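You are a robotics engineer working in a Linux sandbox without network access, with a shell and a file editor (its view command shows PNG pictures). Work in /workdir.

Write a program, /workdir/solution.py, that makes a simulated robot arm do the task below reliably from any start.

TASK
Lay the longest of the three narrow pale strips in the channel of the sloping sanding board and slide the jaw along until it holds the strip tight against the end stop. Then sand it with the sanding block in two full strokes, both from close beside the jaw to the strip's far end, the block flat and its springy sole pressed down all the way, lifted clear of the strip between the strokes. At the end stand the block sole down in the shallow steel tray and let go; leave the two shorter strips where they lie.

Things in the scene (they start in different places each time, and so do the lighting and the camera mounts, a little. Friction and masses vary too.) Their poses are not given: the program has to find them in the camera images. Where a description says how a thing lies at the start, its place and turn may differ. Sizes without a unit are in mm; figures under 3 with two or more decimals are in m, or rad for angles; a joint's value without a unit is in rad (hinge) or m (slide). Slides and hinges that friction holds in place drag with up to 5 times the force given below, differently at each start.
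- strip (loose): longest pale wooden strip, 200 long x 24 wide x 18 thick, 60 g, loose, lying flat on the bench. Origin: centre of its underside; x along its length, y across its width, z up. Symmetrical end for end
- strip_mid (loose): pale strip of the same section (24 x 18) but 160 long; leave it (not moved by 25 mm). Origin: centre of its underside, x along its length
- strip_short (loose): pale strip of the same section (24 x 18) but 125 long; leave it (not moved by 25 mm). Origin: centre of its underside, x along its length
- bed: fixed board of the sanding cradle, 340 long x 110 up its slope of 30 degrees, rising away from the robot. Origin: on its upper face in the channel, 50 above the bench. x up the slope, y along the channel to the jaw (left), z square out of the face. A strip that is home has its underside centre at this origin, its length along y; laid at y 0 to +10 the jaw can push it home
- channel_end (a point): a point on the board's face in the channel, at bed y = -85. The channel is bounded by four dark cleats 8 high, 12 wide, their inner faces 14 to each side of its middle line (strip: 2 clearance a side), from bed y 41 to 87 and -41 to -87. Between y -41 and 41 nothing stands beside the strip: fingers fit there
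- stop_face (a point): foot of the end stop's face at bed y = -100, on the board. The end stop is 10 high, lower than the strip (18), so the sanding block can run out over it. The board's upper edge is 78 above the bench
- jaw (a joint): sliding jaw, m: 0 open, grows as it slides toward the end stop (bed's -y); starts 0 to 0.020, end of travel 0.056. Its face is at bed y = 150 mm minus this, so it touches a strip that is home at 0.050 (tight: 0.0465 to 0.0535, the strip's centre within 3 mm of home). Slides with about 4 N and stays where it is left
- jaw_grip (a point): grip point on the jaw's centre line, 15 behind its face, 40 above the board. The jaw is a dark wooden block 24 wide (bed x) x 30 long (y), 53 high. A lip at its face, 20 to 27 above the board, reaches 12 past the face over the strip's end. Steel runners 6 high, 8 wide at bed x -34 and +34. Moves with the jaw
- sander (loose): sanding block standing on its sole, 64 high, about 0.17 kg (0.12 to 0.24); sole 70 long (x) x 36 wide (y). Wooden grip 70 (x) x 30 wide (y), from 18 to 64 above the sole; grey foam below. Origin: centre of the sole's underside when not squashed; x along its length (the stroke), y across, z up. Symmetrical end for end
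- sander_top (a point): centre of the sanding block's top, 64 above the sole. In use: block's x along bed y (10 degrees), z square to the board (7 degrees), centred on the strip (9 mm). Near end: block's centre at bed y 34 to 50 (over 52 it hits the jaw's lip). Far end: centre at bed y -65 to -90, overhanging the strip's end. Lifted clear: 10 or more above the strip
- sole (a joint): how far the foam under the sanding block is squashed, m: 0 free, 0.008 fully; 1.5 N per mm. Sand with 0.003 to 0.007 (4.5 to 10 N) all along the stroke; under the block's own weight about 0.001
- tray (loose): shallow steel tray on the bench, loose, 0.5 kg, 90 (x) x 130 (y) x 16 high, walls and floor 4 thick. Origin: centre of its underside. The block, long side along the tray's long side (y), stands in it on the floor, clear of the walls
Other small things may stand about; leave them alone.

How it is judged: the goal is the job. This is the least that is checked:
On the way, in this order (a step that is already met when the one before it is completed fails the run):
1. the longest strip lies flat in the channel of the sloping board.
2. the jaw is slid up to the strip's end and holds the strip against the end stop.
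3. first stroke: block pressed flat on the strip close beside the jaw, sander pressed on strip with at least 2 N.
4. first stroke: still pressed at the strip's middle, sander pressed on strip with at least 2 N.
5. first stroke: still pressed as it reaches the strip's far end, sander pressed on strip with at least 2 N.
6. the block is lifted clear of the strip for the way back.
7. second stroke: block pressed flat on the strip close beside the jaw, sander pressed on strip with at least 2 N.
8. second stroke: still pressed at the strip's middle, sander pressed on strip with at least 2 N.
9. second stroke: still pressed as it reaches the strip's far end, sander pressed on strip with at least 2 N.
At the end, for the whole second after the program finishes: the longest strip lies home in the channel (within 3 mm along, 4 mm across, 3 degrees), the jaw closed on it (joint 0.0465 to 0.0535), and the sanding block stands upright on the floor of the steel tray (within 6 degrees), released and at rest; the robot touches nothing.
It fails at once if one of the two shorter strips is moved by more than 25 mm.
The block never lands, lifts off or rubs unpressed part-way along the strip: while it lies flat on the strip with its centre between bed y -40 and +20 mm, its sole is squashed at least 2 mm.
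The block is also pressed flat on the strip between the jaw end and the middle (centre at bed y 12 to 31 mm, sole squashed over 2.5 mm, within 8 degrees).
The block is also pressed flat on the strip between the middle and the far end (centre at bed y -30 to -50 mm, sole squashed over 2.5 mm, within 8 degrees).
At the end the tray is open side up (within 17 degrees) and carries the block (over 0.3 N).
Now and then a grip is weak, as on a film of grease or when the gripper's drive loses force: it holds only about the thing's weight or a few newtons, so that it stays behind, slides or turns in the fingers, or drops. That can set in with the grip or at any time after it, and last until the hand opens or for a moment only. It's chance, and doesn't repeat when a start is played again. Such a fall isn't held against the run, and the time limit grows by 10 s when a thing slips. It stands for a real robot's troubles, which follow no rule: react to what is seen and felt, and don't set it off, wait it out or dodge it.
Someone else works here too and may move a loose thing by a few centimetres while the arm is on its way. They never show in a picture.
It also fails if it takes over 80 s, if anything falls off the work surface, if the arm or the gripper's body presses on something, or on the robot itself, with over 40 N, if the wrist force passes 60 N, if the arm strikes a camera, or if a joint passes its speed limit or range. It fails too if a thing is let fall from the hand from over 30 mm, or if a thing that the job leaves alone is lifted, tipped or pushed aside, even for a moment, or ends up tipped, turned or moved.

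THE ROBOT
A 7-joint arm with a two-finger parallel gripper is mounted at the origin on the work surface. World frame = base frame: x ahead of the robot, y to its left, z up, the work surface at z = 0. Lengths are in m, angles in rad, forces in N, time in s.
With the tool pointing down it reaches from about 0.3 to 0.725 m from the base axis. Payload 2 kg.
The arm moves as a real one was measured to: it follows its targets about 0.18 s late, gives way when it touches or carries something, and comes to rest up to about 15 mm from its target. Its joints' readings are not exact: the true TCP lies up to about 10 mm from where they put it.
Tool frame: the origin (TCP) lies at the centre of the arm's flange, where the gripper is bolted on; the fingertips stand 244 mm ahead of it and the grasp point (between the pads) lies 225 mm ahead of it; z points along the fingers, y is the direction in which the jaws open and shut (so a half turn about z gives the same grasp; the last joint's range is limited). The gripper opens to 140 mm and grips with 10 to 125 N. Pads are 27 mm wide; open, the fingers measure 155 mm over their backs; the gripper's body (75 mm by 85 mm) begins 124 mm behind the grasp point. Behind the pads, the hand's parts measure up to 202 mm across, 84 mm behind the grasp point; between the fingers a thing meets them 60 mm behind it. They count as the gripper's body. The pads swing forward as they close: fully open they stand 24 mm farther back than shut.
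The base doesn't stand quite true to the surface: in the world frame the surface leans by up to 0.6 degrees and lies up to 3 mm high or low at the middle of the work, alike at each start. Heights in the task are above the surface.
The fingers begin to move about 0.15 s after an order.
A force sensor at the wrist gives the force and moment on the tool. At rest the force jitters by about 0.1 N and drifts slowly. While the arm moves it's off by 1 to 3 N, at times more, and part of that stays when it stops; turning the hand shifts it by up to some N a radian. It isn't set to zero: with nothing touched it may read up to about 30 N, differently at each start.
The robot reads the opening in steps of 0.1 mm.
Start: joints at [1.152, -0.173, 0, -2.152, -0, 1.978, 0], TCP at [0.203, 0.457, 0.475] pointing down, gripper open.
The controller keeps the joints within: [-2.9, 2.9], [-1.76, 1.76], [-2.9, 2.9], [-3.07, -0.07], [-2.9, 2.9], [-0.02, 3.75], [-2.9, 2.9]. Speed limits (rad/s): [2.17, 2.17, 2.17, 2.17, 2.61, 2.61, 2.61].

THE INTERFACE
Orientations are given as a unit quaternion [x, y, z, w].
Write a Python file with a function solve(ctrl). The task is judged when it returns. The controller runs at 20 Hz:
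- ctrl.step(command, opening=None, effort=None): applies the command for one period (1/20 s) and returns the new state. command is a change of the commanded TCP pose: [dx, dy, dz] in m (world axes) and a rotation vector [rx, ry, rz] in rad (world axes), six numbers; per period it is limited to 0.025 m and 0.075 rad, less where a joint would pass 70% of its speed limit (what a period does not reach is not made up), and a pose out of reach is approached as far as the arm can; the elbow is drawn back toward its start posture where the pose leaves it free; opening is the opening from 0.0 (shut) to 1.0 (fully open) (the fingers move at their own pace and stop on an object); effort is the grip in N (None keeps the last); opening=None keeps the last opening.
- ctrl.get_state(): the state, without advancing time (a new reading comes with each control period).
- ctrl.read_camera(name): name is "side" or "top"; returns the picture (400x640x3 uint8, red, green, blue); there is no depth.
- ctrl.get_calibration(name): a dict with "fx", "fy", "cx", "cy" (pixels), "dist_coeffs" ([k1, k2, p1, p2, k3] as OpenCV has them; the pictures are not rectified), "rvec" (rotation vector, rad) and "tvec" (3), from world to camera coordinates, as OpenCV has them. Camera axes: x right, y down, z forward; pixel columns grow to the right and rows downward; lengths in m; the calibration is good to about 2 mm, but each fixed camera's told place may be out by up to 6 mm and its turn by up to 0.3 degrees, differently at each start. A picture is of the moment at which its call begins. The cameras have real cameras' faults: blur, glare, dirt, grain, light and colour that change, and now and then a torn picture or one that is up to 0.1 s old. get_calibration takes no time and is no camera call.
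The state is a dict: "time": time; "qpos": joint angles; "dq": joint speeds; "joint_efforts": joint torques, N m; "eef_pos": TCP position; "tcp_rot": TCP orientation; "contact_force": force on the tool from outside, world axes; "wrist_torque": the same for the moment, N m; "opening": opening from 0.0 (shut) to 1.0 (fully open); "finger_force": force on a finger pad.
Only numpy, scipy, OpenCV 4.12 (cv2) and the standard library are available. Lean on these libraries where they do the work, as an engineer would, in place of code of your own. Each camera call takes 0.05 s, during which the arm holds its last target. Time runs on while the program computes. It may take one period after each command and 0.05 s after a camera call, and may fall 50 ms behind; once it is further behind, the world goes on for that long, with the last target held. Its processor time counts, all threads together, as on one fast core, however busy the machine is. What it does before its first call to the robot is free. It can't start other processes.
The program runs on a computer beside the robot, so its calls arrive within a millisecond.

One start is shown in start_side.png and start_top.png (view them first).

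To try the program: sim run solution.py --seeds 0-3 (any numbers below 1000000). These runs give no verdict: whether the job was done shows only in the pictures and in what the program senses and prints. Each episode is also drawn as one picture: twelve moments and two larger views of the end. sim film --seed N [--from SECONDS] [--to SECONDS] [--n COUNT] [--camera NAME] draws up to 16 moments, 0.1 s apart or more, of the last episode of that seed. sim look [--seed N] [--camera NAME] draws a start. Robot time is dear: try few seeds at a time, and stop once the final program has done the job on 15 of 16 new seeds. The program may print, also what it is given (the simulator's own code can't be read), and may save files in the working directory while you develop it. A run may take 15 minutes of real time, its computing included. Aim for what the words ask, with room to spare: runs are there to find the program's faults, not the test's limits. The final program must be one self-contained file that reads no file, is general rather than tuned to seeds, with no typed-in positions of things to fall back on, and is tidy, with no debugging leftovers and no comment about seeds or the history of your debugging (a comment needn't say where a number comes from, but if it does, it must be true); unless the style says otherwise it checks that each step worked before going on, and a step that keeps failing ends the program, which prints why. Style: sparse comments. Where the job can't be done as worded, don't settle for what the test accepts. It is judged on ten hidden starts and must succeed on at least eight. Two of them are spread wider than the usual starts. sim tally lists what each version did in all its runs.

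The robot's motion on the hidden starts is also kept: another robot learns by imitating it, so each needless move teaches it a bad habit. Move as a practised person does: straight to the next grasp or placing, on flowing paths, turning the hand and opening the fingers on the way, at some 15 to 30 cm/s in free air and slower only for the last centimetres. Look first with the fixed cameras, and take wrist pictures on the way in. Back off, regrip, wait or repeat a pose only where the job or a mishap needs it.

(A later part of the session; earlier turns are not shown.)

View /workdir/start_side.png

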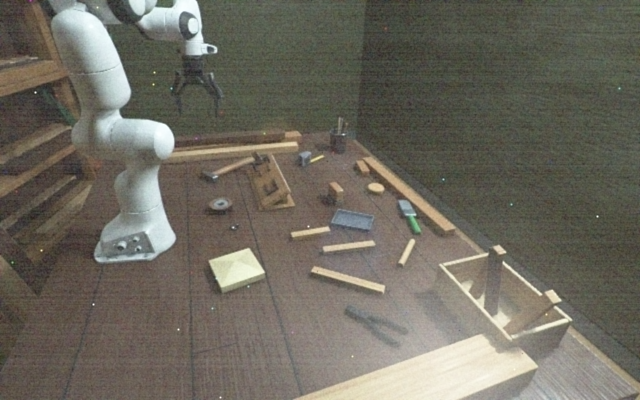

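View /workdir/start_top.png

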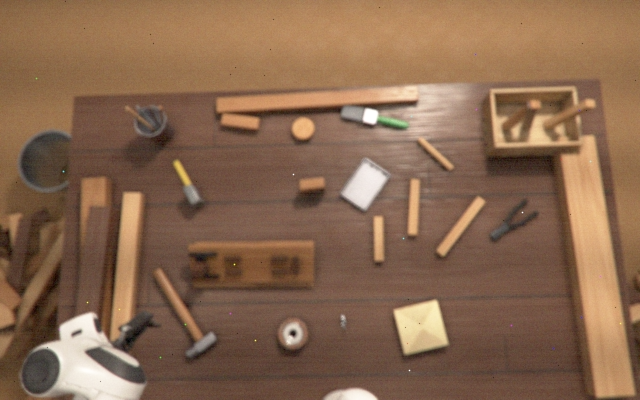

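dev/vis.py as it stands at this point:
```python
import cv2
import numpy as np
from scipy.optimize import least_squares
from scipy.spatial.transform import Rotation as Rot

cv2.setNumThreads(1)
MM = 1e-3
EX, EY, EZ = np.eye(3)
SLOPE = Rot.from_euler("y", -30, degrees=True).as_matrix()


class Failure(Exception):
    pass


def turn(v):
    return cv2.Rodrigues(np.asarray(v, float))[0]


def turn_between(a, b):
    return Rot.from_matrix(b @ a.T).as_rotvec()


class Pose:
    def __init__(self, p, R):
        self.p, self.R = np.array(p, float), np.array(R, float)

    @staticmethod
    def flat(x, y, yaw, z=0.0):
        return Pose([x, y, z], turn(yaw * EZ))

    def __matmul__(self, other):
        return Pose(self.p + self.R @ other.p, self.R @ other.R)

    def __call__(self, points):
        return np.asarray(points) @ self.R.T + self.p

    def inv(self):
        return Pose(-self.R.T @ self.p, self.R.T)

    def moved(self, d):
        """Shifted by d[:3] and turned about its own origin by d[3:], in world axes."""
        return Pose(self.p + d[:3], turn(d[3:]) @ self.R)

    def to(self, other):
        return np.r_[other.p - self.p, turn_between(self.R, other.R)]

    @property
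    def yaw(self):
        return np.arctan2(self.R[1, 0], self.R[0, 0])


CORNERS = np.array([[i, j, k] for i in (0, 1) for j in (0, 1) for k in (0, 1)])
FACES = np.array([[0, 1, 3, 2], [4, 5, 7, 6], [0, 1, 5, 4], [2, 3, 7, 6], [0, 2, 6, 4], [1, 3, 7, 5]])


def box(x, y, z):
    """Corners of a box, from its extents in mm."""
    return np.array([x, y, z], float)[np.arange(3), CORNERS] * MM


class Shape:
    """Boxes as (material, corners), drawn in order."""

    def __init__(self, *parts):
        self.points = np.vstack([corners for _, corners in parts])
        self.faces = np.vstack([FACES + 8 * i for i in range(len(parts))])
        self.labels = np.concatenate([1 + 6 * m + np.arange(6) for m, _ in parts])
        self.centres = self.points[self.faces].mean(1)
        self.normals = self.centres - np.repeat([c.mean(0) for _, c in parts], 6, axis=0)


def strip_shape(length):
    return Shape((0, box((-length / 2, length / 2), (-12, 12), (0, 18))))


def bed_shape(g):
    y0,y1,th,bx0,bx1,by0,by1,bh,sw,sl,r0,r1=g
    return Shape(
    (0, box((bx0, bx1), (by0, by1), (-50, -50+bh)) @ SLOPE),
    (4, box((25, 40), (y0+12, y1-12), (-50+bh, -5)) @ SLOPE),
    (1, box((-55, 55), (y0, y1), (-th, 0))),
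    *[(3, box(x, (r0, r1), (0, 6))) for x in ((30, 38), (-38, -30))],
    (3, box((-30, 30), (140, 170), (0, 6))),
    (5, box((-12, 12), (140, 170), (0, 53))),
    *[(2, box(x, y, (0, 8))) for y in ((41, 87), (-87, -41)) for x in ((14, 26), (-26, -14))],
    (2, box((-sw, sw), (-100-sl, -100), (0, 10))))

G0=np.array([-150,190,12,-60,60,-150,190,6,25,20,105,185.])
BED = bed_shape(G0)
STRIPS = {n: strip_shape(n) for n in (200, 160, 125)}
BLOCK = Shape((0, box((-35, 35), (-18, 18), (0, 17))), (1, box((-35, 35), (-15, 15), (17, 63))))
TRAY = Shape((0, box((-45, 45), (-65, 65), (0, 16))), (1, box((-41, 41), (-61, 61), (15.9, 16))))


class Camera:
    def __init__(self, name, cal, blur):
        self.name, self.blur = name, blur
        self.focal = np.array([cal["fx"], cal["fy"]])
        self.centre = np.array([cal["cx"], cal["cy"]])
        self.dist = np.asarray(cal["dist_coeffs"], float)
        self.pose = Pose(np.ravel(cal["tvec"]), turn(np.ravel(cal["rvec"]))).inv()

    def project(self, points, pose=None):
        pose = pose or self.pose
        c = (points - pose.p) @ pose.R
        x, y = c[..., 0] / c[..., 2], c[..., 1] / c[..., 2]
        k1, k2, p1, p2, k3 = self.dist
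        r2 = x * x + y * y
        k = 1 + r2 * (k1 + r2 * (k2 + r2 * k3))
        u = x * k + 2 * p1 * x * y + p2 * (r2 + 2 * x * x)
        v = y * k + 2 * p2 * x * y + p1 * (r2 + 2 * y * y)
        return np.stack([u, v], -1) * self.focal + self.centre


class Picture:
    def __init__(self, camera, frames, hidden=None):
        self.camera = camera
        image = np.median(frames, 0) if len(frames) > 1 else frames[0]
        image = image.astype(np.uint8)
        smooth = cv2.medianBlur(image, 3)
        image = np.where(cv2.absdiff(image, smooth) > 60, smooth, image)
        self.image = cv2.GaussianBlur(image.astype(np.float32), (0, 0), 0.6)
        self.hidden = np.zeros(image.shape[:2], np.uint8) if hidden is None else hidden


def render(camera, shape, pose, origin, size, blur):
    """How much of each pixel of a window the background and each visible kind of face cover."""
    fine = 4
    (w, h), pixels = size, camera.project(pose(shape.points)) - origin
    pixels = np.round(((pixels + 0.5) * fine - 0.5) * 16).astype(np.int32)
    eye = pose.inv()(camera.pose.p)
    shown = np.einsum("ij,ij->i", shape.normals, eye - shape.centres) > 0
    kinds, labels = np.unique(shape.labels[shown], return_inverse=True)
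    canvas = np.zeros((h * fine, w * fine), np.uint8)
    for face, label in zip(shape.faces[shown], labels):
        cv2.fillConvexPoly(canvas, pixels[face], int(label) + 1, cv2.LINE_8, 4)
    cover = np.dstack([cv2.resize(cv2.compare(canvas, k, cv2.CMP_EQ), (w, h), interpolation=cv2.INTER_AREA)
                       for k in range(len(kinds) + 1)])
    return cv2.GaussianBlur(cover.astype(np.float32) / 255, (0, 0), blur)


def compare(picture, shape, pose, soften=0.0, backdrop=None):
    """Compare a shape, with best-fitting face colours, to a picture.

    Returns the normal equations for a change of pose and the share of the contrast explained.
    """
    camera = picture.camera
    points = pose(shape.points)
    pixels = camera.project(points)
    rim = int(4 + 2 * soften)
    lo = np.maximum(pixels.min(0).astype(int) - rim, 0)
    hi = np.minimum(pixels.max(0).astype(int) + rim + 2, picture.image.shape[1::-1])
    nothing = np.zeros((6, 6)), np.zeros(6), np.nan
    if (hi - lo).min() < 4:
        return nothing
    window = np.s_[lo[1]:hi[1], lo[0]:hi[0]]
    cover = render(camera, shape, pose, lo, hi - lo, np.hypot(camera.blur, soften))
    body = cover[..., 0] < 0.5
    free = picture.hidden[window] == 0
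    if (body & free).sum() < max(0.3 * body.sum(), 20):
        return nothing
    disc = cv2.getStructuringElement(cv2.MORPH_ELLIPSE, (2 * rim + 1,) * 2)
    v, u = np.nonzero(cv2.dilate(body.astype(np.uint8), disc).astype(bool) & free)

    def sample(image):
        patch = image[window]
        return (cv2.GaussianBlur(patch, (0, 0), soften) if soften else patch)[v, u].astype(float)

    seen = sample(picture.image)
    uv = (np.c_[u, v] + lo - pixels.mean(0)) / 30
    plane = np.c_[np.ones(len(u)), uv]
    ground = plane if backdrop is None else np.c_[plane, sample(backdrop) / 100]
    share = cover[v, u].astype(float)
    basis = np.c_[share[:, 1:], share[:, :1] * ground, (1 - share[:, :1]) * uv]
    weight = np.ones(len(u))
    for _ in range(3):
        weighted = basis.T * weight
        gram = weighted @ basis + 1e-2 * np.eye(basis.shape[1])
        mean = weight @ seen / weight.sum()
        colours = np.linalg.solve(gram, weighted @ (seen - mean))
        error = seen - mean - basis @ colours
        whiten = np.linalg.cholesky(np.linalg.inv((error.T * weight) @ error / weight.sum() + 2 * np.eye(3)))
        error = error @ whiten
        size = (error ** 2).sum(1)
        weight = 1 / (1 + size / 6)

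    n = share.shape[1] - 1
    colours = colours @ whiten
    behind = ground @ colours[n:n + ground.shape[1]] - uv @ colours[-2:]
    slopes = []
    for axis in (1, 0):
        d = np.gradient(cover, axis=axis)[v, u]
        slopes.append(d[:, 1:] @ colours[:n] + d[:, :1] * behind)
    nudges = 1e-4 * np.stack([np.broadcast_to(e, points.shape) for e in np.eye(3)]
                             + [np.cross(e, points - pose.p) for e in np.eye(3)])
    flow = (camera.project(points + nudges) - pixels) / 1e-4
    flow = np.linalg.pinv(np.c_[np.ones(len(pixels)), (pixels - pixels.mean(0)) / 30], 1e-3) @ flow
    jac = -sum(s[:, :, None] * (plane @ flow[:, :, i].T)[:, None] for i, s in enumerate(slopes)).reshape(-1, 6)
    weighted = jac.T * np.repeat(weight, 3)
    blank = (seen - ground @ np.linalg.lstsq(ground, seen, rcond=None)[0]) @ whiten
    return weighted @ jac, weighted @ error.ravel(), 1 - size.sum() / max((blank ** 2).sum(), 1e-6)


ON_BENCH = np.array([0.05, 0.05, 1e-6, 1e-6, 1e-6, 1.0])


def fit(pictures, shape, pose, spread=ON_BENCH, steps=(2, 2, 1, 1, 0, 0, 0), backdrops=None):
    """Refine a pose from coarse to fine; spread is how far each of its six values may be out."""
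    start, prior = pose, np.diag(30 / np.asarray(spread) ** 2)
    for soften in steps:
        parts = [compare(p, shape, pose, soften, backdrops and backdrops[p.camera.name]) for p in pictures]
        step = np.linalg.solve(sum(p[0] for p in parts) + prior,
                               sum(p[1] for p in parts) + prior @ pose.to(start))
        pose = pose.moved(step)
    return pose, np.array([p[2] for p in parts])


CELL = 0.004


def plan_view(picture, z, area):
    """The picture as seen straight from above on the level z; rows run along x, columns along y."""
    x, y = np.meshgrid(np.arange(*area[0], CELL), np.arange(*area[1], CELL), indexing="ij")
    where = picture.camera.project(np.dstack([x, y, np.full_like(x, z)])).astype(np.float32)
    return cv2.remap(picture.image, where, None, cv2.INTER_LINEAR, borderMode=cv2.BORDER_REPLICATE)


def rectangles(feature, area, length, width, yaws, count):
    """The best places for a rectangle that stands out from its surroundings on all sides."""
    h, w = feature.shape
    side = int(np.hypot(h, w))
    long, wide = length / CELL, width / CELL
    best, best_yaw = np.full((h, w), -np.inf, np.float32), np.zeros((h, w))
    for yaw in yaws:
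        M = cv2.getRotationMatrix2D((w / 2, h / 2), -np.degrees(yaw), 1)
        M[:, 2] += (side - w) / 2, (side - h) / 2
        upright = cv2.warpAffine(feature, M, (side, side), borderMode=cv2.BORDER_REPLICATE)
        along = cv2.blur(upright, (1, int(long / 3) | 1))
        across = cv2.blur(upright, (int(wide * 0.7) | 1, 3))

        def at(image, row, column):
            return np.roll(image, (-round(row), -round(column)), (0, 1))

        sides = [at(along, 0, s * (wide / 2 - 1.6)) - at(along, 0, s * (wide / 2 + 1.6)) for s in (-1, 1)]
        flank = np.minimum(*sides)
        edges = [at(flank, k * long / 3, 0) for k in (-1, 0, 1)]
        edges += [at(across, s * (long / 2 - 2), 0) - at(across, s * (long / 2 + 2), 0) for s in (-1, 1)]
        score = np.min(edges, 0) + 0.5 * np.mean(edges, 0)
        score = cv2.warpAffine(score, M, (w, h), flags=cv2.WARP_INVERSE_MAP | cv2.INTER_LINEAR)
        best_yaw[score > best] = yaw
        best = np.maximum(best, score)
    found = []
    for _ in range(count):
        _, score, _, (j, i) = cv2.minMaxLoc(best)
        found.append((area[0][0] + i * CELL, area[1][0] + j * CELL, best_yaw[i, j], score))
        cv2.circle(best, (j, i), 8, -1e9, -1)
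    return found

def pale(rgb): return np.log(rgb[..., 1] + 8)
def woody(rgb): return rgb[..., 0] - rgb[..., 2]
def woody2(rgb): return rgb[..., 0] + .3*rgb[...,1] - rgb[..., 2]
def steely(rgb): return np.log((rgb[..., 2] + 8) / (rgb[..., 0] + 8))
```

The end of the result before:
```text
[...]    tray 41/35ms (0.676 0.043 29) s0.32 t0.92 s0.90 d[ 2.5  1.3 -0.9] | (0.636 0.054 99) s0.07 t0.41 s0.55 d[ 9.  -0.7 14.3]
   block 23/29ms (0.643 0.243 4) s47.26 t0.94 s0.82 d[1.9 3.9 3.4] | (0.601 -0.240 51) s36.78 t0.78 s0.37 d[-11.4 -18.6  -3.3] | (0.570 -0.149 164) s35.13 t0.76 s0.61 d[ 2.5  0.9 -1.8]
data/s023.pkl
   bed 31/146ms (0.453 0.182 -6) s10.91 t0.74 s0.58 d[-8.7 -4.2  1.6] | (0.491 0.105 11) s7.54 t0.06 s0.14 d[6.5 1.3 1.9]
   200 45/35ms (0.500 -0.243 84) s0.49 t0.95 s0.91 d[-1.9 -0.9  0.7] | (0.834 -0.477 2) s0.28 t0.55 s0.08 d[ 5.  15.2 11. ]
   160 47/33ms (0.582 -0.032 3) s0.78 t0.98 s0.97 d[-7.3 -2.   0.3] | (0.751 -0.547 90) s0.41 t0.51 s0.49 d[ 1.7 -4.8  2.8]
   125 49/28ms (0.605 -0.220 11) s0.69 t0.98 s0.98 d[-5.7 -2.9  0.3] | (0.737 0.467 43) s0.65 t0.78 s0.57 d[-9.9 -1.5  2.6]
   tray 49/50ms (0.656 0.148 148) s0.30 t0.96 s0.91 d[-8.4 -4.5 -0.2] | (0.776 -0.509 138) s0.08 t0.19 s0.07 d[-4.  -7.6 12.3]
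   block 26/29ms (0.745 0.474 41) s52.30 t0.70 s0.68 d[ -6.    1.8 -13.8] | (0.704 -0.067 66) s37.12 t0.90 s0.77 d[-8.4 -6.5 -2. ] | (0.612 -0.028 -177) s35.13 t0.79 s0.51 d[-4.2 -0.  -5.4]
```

```bash
cd /workdir; cat > dev/t2.py <<'E'
import sys,glob,pickle,time;sys.path.insert(0,'dev')
from vis import *
np.set_printoptions(precision=3,suppress=True,linewidth=200)
o=pickle.load(open('data/t1.pk','rb'))
S=[]
for s in (1,2,3,5,6,8,11,16,17,19,20,12):
    f=f'data/s{s:03d}.pkl';d=pickle.load(open(f,'rb'))
    cams={n:Camera(n,d['cal'][n],b) for n,b in(('top',1.4),('side',.9))}
    S.append([[Picture(cams[n],d[n]) for n in cams],list(o[f]['bed'][0][:2]),o[f]['160'] if 0 else o[f][160][0][:2]])
for b in(.6,.8,1,1.2,1.4,1.6,1.8):
    r=[]
    for P,_,q in S:
        for p in P:p.camera.blur=b
        r.append([fit([p],STRIPS[160],x,steps=(0,0))[1][0] for p,x in zip(P,q)])
    print(b,np.mean(r,0))
for P,_,q in S: P[0].camera.blur=1.4;P[1].camera.blur=.7
def sc(g,upd=False):
    sh=bed_shape(g);r=[]
    for e in S:
        for i in(0,1):
            p,s=fit([e[0][i]],sh,e[1][i],steps=(0,0,0));r.append(s[0])
            if upd:e[1][i]=p
    return -np.mean(np.log(1-np.array(r)))
g=G0.copy();best=sc(g,True)
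for step in(4,4,2,1):
    best=sc(g,True)
    for k in range(len(g)):
        for sg in(1,-1):
            h=g.copy();h[k]+=sg*step;v=sc(h)
            if v>best:
                best=v;g=h;break
    print(step,g,best,flush=True)
ims=[]
for e in S[:4]:
    for i in(0,1):
        cam=e[0][i].camera;sh=bed_shape(g);px=cam.project(e[1][i](sh.points));lo=(px.mean(0)-[75,50]).astype(int)
        im=cv2.resize(e[0][i].image[lo[1]:lo[1]+100,lo[0]:lo[0]+150,::-1],None,fx=6,fy=6,interpolation=cv2.INTER_CUBIC).clip(0,255).astype(np.uint8)
        eye=e[1][i].inv()(cam.pose.p)
        for f,n,c in zip(sh.faces,sh.normals,sh.centres):
            if n@(eye-c)>0:cv2.polylines(im,[((px[f]-lo+.5)*6-.5).round().astype(np.int32)],True,(0,255,0),1)
        ims.append(im)
cv2.imwrite('pics/a.png',np.vstack([np.hstack(ims[i:i+2]) for i in(0,2,6)]))
E
OPENBLAS_NUM_THREADS=1 python3 dev/t2.py
```

View /workdir/pics/a.png

```text
0.6 [0.927 0.912]
0.8 [0.95  0.927]
1 [0.964 0.935]
1.2 [0.972 0.938]
1.4 [0.974 0.939]
1.6 [0.972 0.939]
1.8 [0.968 0.937]
4 [-154.  186.   16.  -64.   64. -154.  186.   10.   25.   16.  109.  185.] 1.7266922800825277
4 [-154.  182.   20.  -64.   68. -158.  182.   10.   25.   16.  109.  181.] 1.7800834763881852
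2 [-156.  182.   22.  -64.   68. -156.  184.   12.   25.   18.  107.  181.] 1.807030372911279
1 [-156.  182.   23.  -64.   67. -157.  184.   12.   25.   18.  107.  181.] 1.8156422199312654
```

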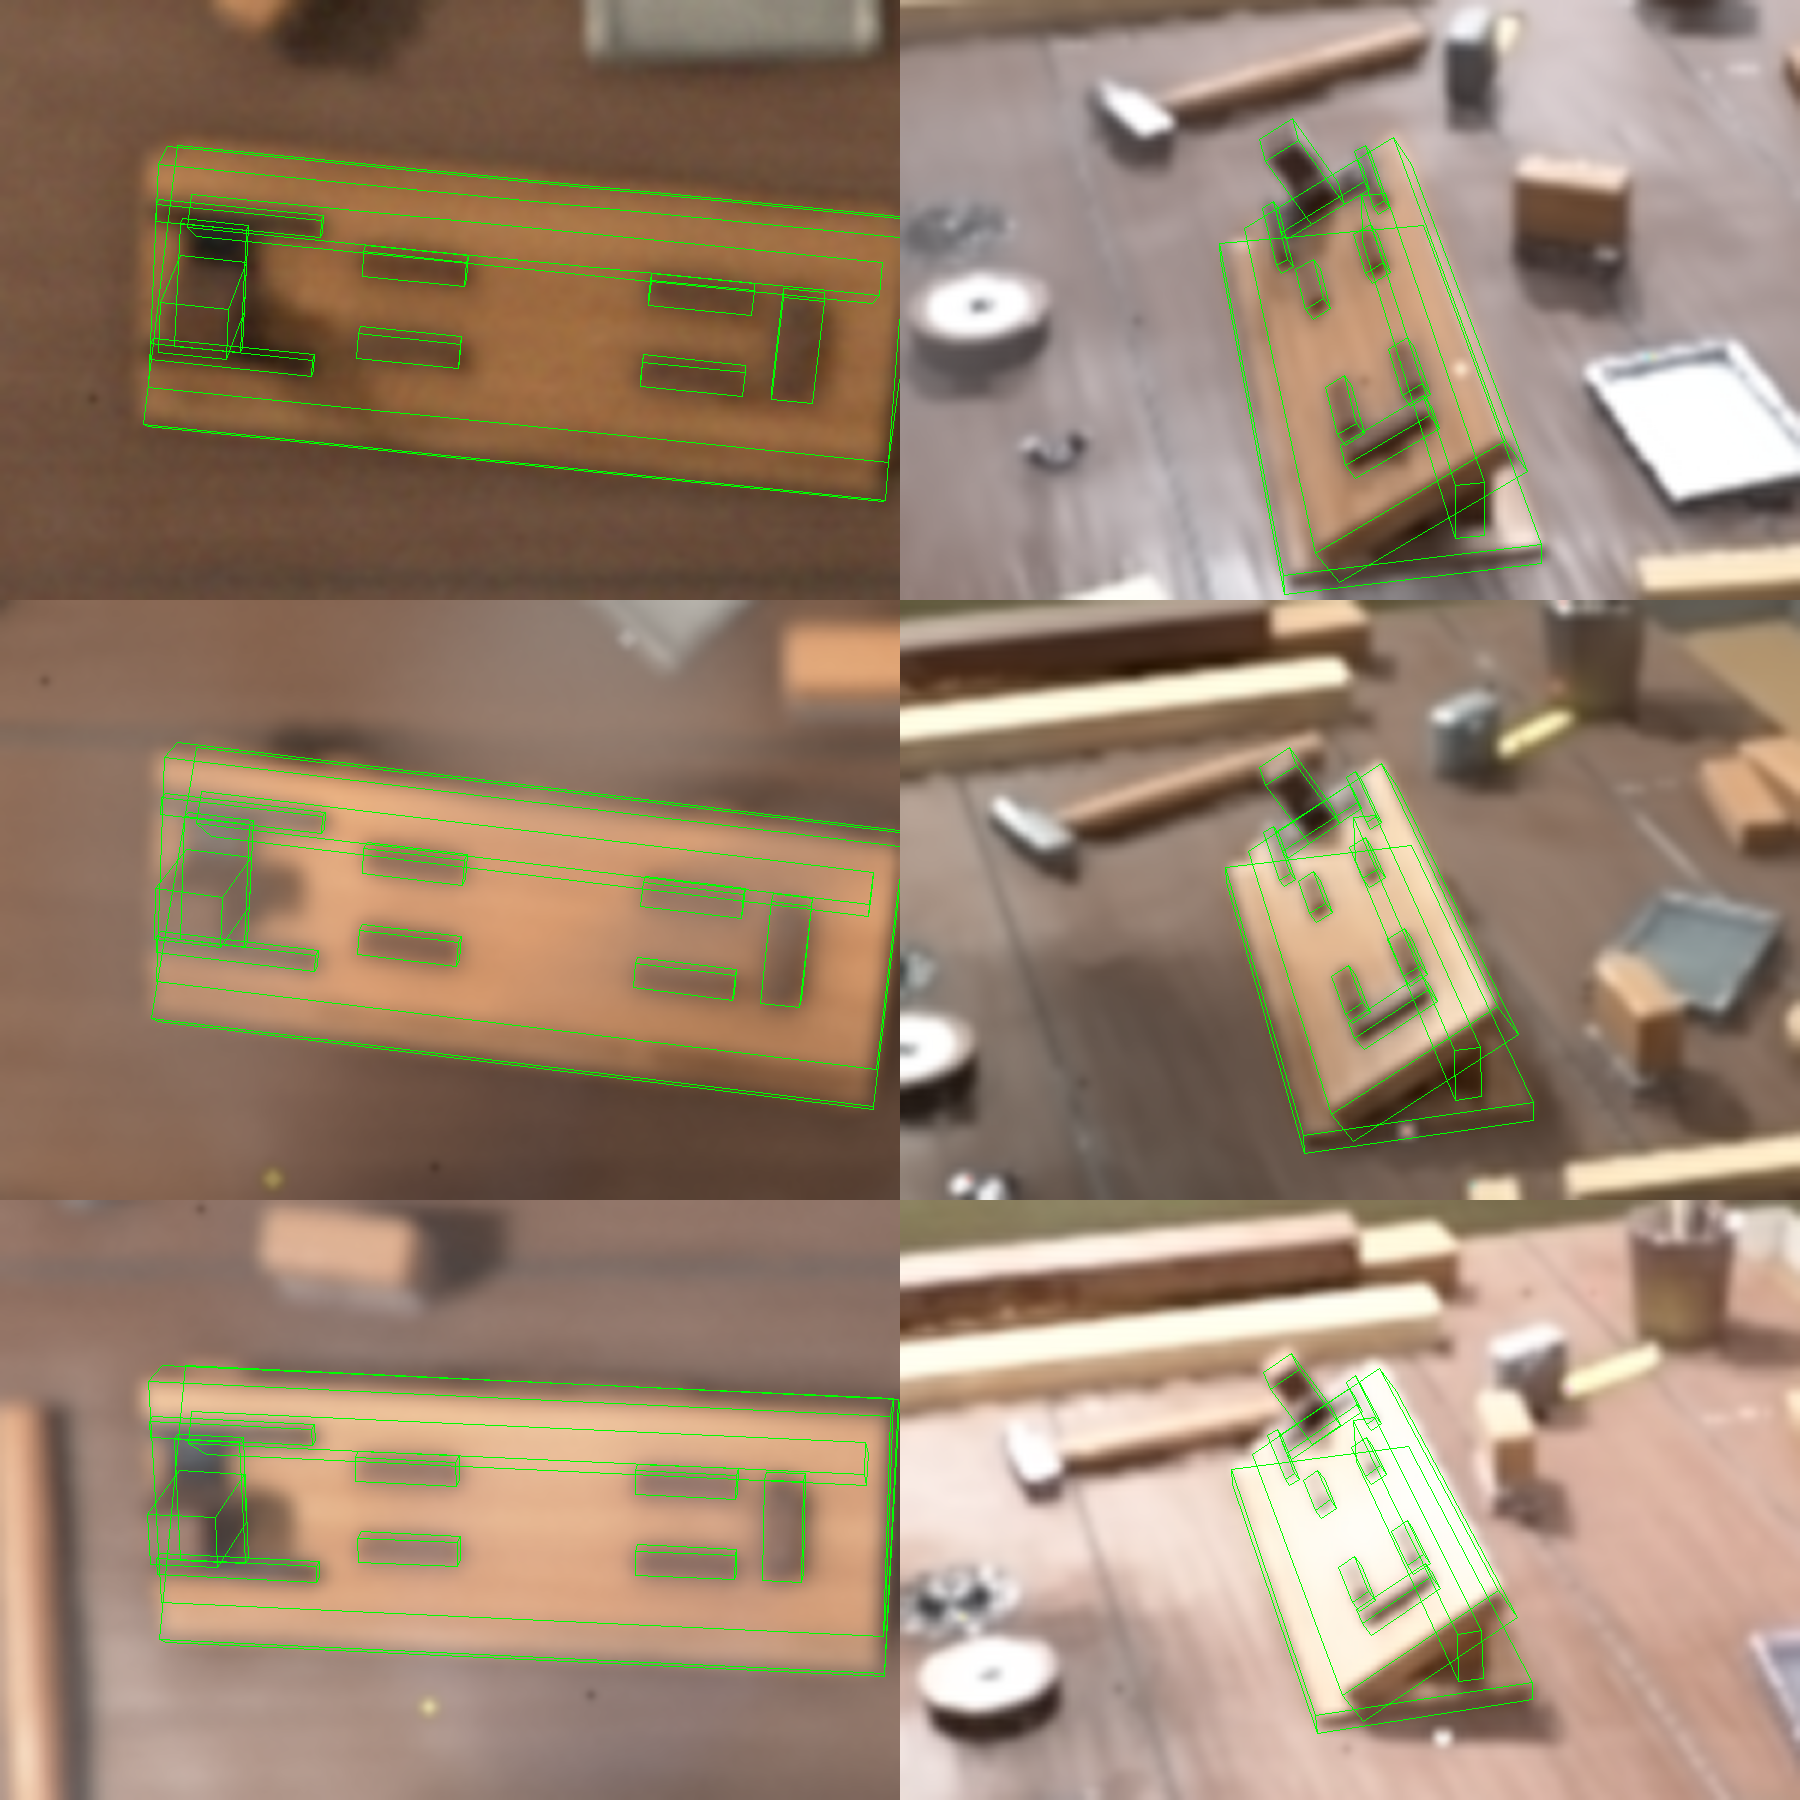

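```bash
cd /workdir; python3 - <<'E'
s=open('dev/vis.py').read()
a=s.index('def bed_shape');b=s.index('STRIPS =')
s=s[:a]+'''BED = Shape(
    (0, box((-65, 65), (-155, 185), (-50, -42)) @ SLOPE),
    (1, box((22, 40), (-143, 173), (-42, 0)) @ SLOPE),
    (1, box((-38, 30), (-150, 180), (-25, -13))),
    (2, box((-55, 55), (-155, 185), (-13, 0))),
    *[(3, box(x, (107, 183), (0, 6))) for x in ((30, 38), (-38, -30))],
    (4, box((-30, 30), (140, 170), (0, 6))),
    (5, box((-12, 12), (140, 170), (0, 53))),
    *[(6, box(x, y, (0, 8))) for y in ((41, 87), (-87, -41)) for x in ((14, 26), (-26, -14))],
    (6, box((-25, 25), (-117, -100), (0, 10))))
'''+s[b:]
s=s[:s.index('def pale')]+'''
def pale(rgb):
    return np.log(rgb[..., 1] + 8)


def woody(rgb):
    return rgb[..., 0] + 0.3 * rgb[..., 1] - rgb[..., 2]


def steely(rgb):
    return np.log((rgb[..., 2] + 8) / (rgb[..., 0] + 8))


AREA = ((0.24, 0.86), (-0.56, 0.52))
HALF_TURN = np.radians(np.arange(0, 180, 7.5))
# shape, look, length along x, width, height
LOOSE = {"strip": (STRIPS[200], pale, 0.200, 0.024, 0.018),
         "strip_mid": (STRIPS[160], pale, 0.160, 0.024, 0.018),
         "strip_short": (STRIPS[125], pale, 0.125, 0.024, 0.018),
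         "tray": (TRAY, steely, 0.090, 0.130, 0.016),
         "block": (BLOCK, woody, 0.070, 0.030, 0.063)}


def find_bed(top):
    """Match the pattern of the board and its dark fittings."""
    def detail(image):
        return cv2.GaussianBlur(image, (0, 0), 0.8) - cv2.GaussianBlur(image, (0, 0), 4)

    plan = plan_view(top, 0.055, AREA)
    plan = detail(woody(plan) + 0.5 * plan[..., 1])
    middle, matches = np.array([52, 30]), []
    for yaw in np.radians(np.arange(-30, 31, 2.5)):
        pattern = np.zeros(2 * middle[::-1] + 1, np.float32)
        for corners, label in zip(BED.points[BED.faces][5::6], BED.labels[5::6]):
            if label // 6 != 2:
                pixels = (corners @ (turn(yaw * EZ) @ SLOPE).T)[:, 1::-1] / CELL + middle
                cv2.fillConvexPoly(pattern, np.int32(pixels * 16), float(label // 6 < 4), cv2.LINE_8, 4)
        _, score, _, (j, i) = cv2.minMaxLoc(cv2.matchTemplate(plan, detail(pattern), cv2.TM_CCOEFF_NORMED))
        x, y = AREA[0][0] + (i + middle[1]) * CELL, AREA[1][0] + (j + middle[0]) * CELL
        matches.append((score, x, y, yaw))
    score, x, y, yaw = max(matches)
    return Pose.flat(x, y, yaw) @ Pose([0, 0, 0.05], SLOPE), score


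def find_loose(top, name):
    shape, look, length, width, height = LOOSE[name]
    places = rectangles(look(plan_view(top, height, AREA)), AREA, length, width, HALF_TURN, 5)
    fits = [fit([top], shape, Pose.flat(x, y, yaw), steps=(1, 0, 0)) for x, y, yaw, score in places
            if score > 0.4 * places[0][3]]
    pose, score = max(fits, key=lambda f: np.nan_to_num(f[1][0]))
    return fit([top], shape, pose, steps=(0, 0))[0], score[0]


def hide(picture, points, margin=0):
    hull = cv2.convexHull(picture.camera.project(points).round().astype(np.int32))
    cv2.fillConvexPoly(picture.hidden, hull, 1)
    if margin:
        cv2.polylines(picture.hidden, [hull], True, 1, 2 * margin)
'''
open('dev/vis.py','w').write(s)
E
cat > dev/t3.py <<'E'
import sys,glob,pickle,time;sys.path.insert(0,'dev')
from vis import *
np.set_printoptions(precision=2,suppress=True,linewidth=200)
ALL=[]
for f in sorted(glob.glob('data/s0*')):
    d=pickle.load(open(f,'rb'))
    cams={n:Camera(n,d['cal'][n],b) for n,b in(('top',1.4),('side',1.0))}
    t=time.process_time()
    top,side=[Picture(cams[n],d[n][:3]) for n in cams]
    b0,sc=find_bed(top);b,st=fit([top],BED,b0,steps=(1,0,0,0,0))
    bs,ss=fit([side],BED,b,spread=[.02,.02,1e-6,1e-6,1e-6,1e-4],steps=(2,2,2,1,1));bs,ss=fit([side],BED,bs,steps=(0,0,0))
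    print(f,'%.2f'%sc,b0.to(b)[[0,1,5]]*[1e3,1e3,57],st,ss,b.to(bs)[[0,1,5]]*[1e3,1e3,57],end=' ')
    M={'bed':(b,bs)}
    for n in LOOSE:
        p,s=find_loose(top,n)
        side.hidden[:]=0
        if p.p[1]>b.p[1]-.1: hide(side,bs(BED.points[:32]),1)
        q,s2=fit([side],LOOSE[n][0],Pose(p.p+bs.p-b.p,p.R),spread=[.02,.02,1e-6,1e-6,1e-6,1e-4],steps=(2,1,1,0,0))
        M[n]=(p,q);print('%.2f/%.2f'%(s,s2[0]),end=' ')
    print('%.2fs'%(time.process_time()-t))
    ALL.append((cams,M))
pickle.dump(ALL,open('data/t3.pk','wb'))
E
cat > dev/t4.py <<'E'
import sys,glob,pickle,time;sys.path.insert(0,'dev')
from vis import *
np.set_printoptions(precision=2,suppress=True,linewidth=200)
ALL=pickle.load(open('data/t3.pk','rb'))
C={'bed':[0,0,0],'block':[0,0,.04]}
def ba(cams,M,lean):
    names=list(M);cs=list(cams.values())
    pts=np.array([[M[n][v](C.get(n,[0,0,.012])) for n in names] for v in(0,1)])
    px=[cs[v].project(pts[v]) for v in(0,1)]
    sig=np.array([.1 if n=='bed' else .4 if n in('block','tray') else .25 for n in names])[:,None]
    def res(x):
        P=pts[0]+np.c_[x[12:].reshape(-1,2)*1e-3,lean[0]+lean[1]*(pts[0][:,0]-.5)+lean[2]*pts[0][:,1]]
        return np.concatenate([((cs[v].project(P,cs[v].pose.moved(x[6*v:6*v+6]*np.repeat([.003,.0025],3)))-px[v])/sig).ravel() for v in(0,1)]+[x[:12]])
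    return least_squares(res,np.zeros(12+2*len(names)),loss='soft_l1',f_scale=2)
def tot(l):return np.concatenate([ba(c,M,l*.001).fun for c,M in ALL])
r=least_squares(tot,np.ones(3),diff_step=1,loss='soft_l1',f_scale=2,max_nfev=6);print('lean',r.x,r.cost,np.sqrt(np.diag(np.linalg.inv(r.jac.T@r.jac))))
R=[]
for c,M in ALL:
    b=ba(c,M,r.x*.001);print(b.cost.round(1),b.x[12:14],b.fun[12:24]);R.append(b.fun)
print(np.mean(R,0),np.std(R,0))
E
export OPENBLAS_NUM_THREADS=1; python3 dev/t3.py; python3 dev/t4.py
```

```text
data/s000.pkl 0.48 [ 2.4  -2.05  1.59] [0.78] [0.75] [-0.91 -3.9  -0.56] 0.99/0.88 0.99/0.83 0.97/0.85 0.95/0.88 0.92/0.56 0.55s
data/s001.pkl 0.65 [ 0.35 -1.36 -0.57] [0.75] [0.87] [1.94 2.32 0.13] 0.96/0.86 0.98/0.90 0.97/0.81 0.90/0.90 0.92/0.91 0.56s
data/s002.pkl 0.55 [2.49 1.24 1.11] [0.83] [0.88] [-4.17 -8.03  0.1 ] 0.99/0.98 0.99/0.94 0.97/0.95 0.89/0.74 0.96/0.81 0.54s
data/s003.pkl 0.66 [ 1.13 -2.22  1.22] [0.82] [0.78] [  1.6  -13.94  -0.1 ] 0.98/0.95 0.99/0.96 0.99/0.96 0.93/0.70 0.96/0.82 0.51s
data/s004.pkl 0.62 [-1.36 -1.54 -0.44] [0.82] [0.68] [-1.1  -5.64 -0.01] 0.99/0.95 0.98/0.97 0.99/0.97 0.96/0.88 0.97/0.86 0.55s
data/s005.pkl 0.55 [-1.18 -0.77 -0.5 ] [0.87] [0.77] [-2.76  1.26  0.24] 0.99/0.84 0.98/0.90 0.95/0.91 0.98/0.92 0.93/0.80 0.57s
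data/s006.pkl 0.60 [ 0.18 -0.87 -1.23] [0.9] [0.86] [ 2.02  7.02 -0.49] 0.98/0.97 0.96/0.96 0.98/0.95 0.89/0.90 0.91/0.81 0.56s
data/s007.pkl 0.37 [-0.03 -2.82  1.42] [0.78] [0.66] [-4.77  5.92  0.17] 0.98/0.91 0.99/0.96 0.99/0.95 0.93/0.85 0.91/0.78 0.50s
data/s008.pkl 0.56 [-0.54 -3.03 -1.22] [0.87] [0.83] [-1.41 -6.32  0.31] 0.98/0.95 0.98/0.96 0.99/0.98 0.96/0.94 0.97/0.91 0.54s
data/s009.pkl 0.60 [ 2.32 -0.12  1.34] [0.73] [0.79] [-13.22  -4.92   0.32] 0.97/0.95 0.98/0.96 0.96/0.97 0.92/0.89 0.91/0.74 0.53s
data/s010.pkl 0.63 [-0.07  0.94  0.24] [0.85] [0.74] [-1.75  2.97  0.89] 0.99/0.96 0.98/0.99 0.97/0.97 0.97/0.86 0.98/0.83 0.56s
data/s011.pkl 0.54 [ 0.34 -1.52  0.58] [0.84] [0.8] [2.67 2.42 0.15] 0.96/0.89 0.93/0.97 0.94/0.94 0.97/0.88 0.93/0.86 0.53s
data/s012.pkl 0.72 [0.65 0.42 0.67] [0.84] [0.8] [-6.46 -4.31  0.53] 0.98/0.97 0.96/0.95 0.97/0.97 0.95/0.87 0.95/0.91 0.50s
data/s013.pkl 0.60 [-0.68 -0.42 -0.65] [0.76] [0.78] [-7.44 -9.24  0.25] 0.99/0.96 0.98/0.95 0.98/0.95 0.93/0.93 0.90/0.88 0.53s
data/s014.pkl 0.56 [-1.14  0.18  0.07] [0.68] [0.7] [ -5.82 -10.18   0.3 ] 0.96/0.95 0.97/0.95 0.97/0.95 0.95/0.93 0.93/0.90 0.56s
data/s015.pkl 0.72 [-0.19  0.14 -0.67] [0.79] [0.68] [-0.53 -5.67  0.06] 0.98/0.95 0.98/0.98 0.96/0.97 0.96/0.94 0.96/0.93 0.54s
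data/s016.pkl 0.70 [0.3  0.47 0.22] [0.82] [0.82] [4.82 2.02 0.51] 0.97/0.79 0.97/0.96 0.96/0.96 0.96/0.92 0.94/0.84 0.55s
data/s017.pkl 0.39 [-0.26  0.16  0.44] [0.84] [0.77] [ 4.1  -3.95  0.09] 0.96/0.91 0.98/0.95 0.98/0.94 0.96/0.85 0.89/0.70 0.57s
data/s018.pkl 0.56 [ 0.09 -4.23 -0.36] [0.76] [0.77] [-1.32  3.03 -0.31] 0.97/0.89 0.99/0.91 0.98/0.96 0.96/0.94 0.96/0.91 0.54s
data/s019.pkl 0.69 [ 0.86  1.12 -0.77] [0.89] [0.85] [-1.27 -2.68  0.45] 0.99/0.98 0.98/0.91 0.98/0.96 0.96/0.95 0.96/0.94 0.57s
data/s020.pkl 0.69 [ 0.27 -0.78  0.53] [0.94] [0.83] [-2.91 -7.9  -0.19] 0.94/0.97 0.94/0.89 0.96/0.90 0.95/0.94 0.96/0.74 0.60s
data/s021.pkl 0.63 [-0.52  0.4  -0.22] [0.85] [0.76] [-11.92 -13.98  -0.13] 0.99/0.93 0.98/0.93 0.98/0.86 0.97/0.92 0.96/0.72 0.61s
data/s022.pkl 0.56 [-2.37  0.19 -0.56] [0.62] [0.78] [1.74 5.89 0.  ] 0.97/0.90 0.95/0.92 0.94/0.94 0.92/0.92 0.93/0.83 0.51s
data/s023.pkl 0.54 [ 0.15 -0.02 -0.4 ] [0.85] [0.71] [-6.87 -1.54  0.43] 0.95/0.96 0.98/0.97 0.98/0.97 0.96/0.92 0.89/0.79 0.53s
lean [-2.36 -3.66  0.9 ] 102.60439529254451 [1.24 1.37 0.89]
3.7 [0.53 3.49] [ 0.27 -0.52  0.22  1.2  -0.08  0.69 -0.09 -0.73 -1.02  0.3  -0.44 -0.13]
2.6 [ 1.02 -0.28] [ 0.39 -0.12 -0.79  0.2   0.28  0.09  0.08 -0.22  0.06  0.54 -1.22  0.07]
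1.7 [-1.18 -1.86] [-0.07  0.27  0.23  0.14  0.44 -0.58 -0.44  0.05  0.09  0.41 -0.04 -1.03]
5.9 [ 1.77 -8.66] [ 0.5   0.24 -0.11 -0.73 -0.24  0.26  0.05 -0.13 -0.64  0.99 -0.99 -1.05]
6.1 [ 1.13 -5.26] [ 0.53  0.3   0.31  0.14 -0.3   0.57 -0.79 -0.9   0.67 -0.49 -1.46 -0.5 ]
6.4 [-0.45 -0.11] [ 0.21 -0.77  0.13 -0.81  0.08  1.11 -0.57  0.45  0.09  0.65 -0.18  2.08]
2.7 [0.44 4.83] [ 0.04 -0.24 -0.11  0.77  0.22 -0.33  0.17  0.22  0.02  0.69 -0.92 -0.52]
1.6 [-2.81  2.53] [ 0.12  0.    0.17  0.06 -0.05 -0.18  0.2   0.05 -0.2   0.74 -0.65 -0.41]
1.1 [-0.09  0.32] [ 0.11  0.09 -0.37 -0.19  0.01  0.21  0.62 -0.15 -0.44  0.08 -0.45 -0.39]
5.2 [-5.73 -1.71] [ 0.1   0.2   0.84 -0.11 -0.32  0.08 -0.95 -0.55  0.18  0.81  0.64 -0.54]
12.8 [2.18 0.86] [ 0.89 -0.78  0.35  1.05 -0.59  0.7  -1.02 -0.51  0.58  0.64 -2.73  0.49]
11.9 [4.31 1.43] [ 0.67 -0.78  0.73 -0.21 -0.17  2.21 -1.01  0.11 -0.43  0.65 -1.51  0.05]
2.9 [-2.34 -1.35] [ 0.35 -0.49 -0.21  0.88 -0.04 -0.24 -0.15  0.08 -0.82  0.87  0.24  0.09]
3.5 [-4.66 -4.12] [-0.06  0.56 -0.09 -0.59  0.56 -0.12 -0.11 -0.37  0.34  0.18 -0.67 -0.51]
3.1 [-2.06 -4.21] [ 0.4   0.26  0.29  0.46 -0.59 -0.88  0.01 -0.2  -0.27  0.29 -0.77 -0.45]
0.9 [ 0.03 -0.5 ] [-0.03  0.27 -0.11  0.35  0.4  -0.28  0.02 -0.24 -0.02 -0.31 -0.43 -0.54]
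2.4 [3.34 1.22] [ 0.3   0.13 -0.06 -0.41 -0.5   0.43  0.44  0.07 -0.77  0.21 -0.35 -0.9 ]
7.3 [ 3.95 -3.2 ] [ 0.97  0.04  0.09  1.03 -0.93 -0.6  -1.85 -0.53  0.44  0.27 -0.47 -0.26]
2.0 [-0.17  1.23] [ 0.27 -0.4  -0.56 -0.49  0.05  0.3   0.12  0.56  0.01  0.66 -0.35  0.6 ]
2.9 [-1.37 -2.06] [-0.25  0.45  0.38 -1.    0.08  0.51  0.22 -0.39 -0.88 -0.14  0.63 -0.13]
4.5 [0.12 3.02] [ 0.17 -0.32 -0.74  1.24  0.49 -0.64 -0.03  0.31  0.83  0.13 -1.1  -0.47]
6.2 [-6.39 -4.16] [ 0.21  0.72  0.67  0.36 -0.68 -0.98  0.14 -1.03 -0.38  0.02 -0.58 -0.59]
1.9 [0.5  0.95] [-0.1   0.3   0.01  0.41  0.55  0.24 -0.3  -1.08 -0.21  0.01  0.22 -0.37]
3.2 [-3.11 -0.46] [-0.04  0.21  0.36 -0.44  0.47  0.36 -0.68  0.57  0.64 -0.58 -0.45 -1.09]
[-0.04  0.18 -0.12  0.03 -0.04 -0.05  0.21 -0.19 -0.08 -0.1   0.23 -0.34  0.25 -0.02  0.07  0.14 -0.04  0.12 -0.25 -0.19 -0.09  0.32 -0.58 -0.27 -0.14 -0.15  0.21 -0.2   0.05  0.27  0.14  0.15 -0.22
 -0.08  0.06 -0.35] [0.12 0.24 0.4  0.42 0.35 0.4  0.37 0.49 0.19 0.38 0.23 0.45 0.3  0.42 0.41 0.65 0.41 0.68 0.56 0.46 0.51 0.42 0.71 0.65 0.34 0.41 0.29 0.54 0.55 0.79 0.34 0.41 0.49 0.37 0.5  0.6 ]
```

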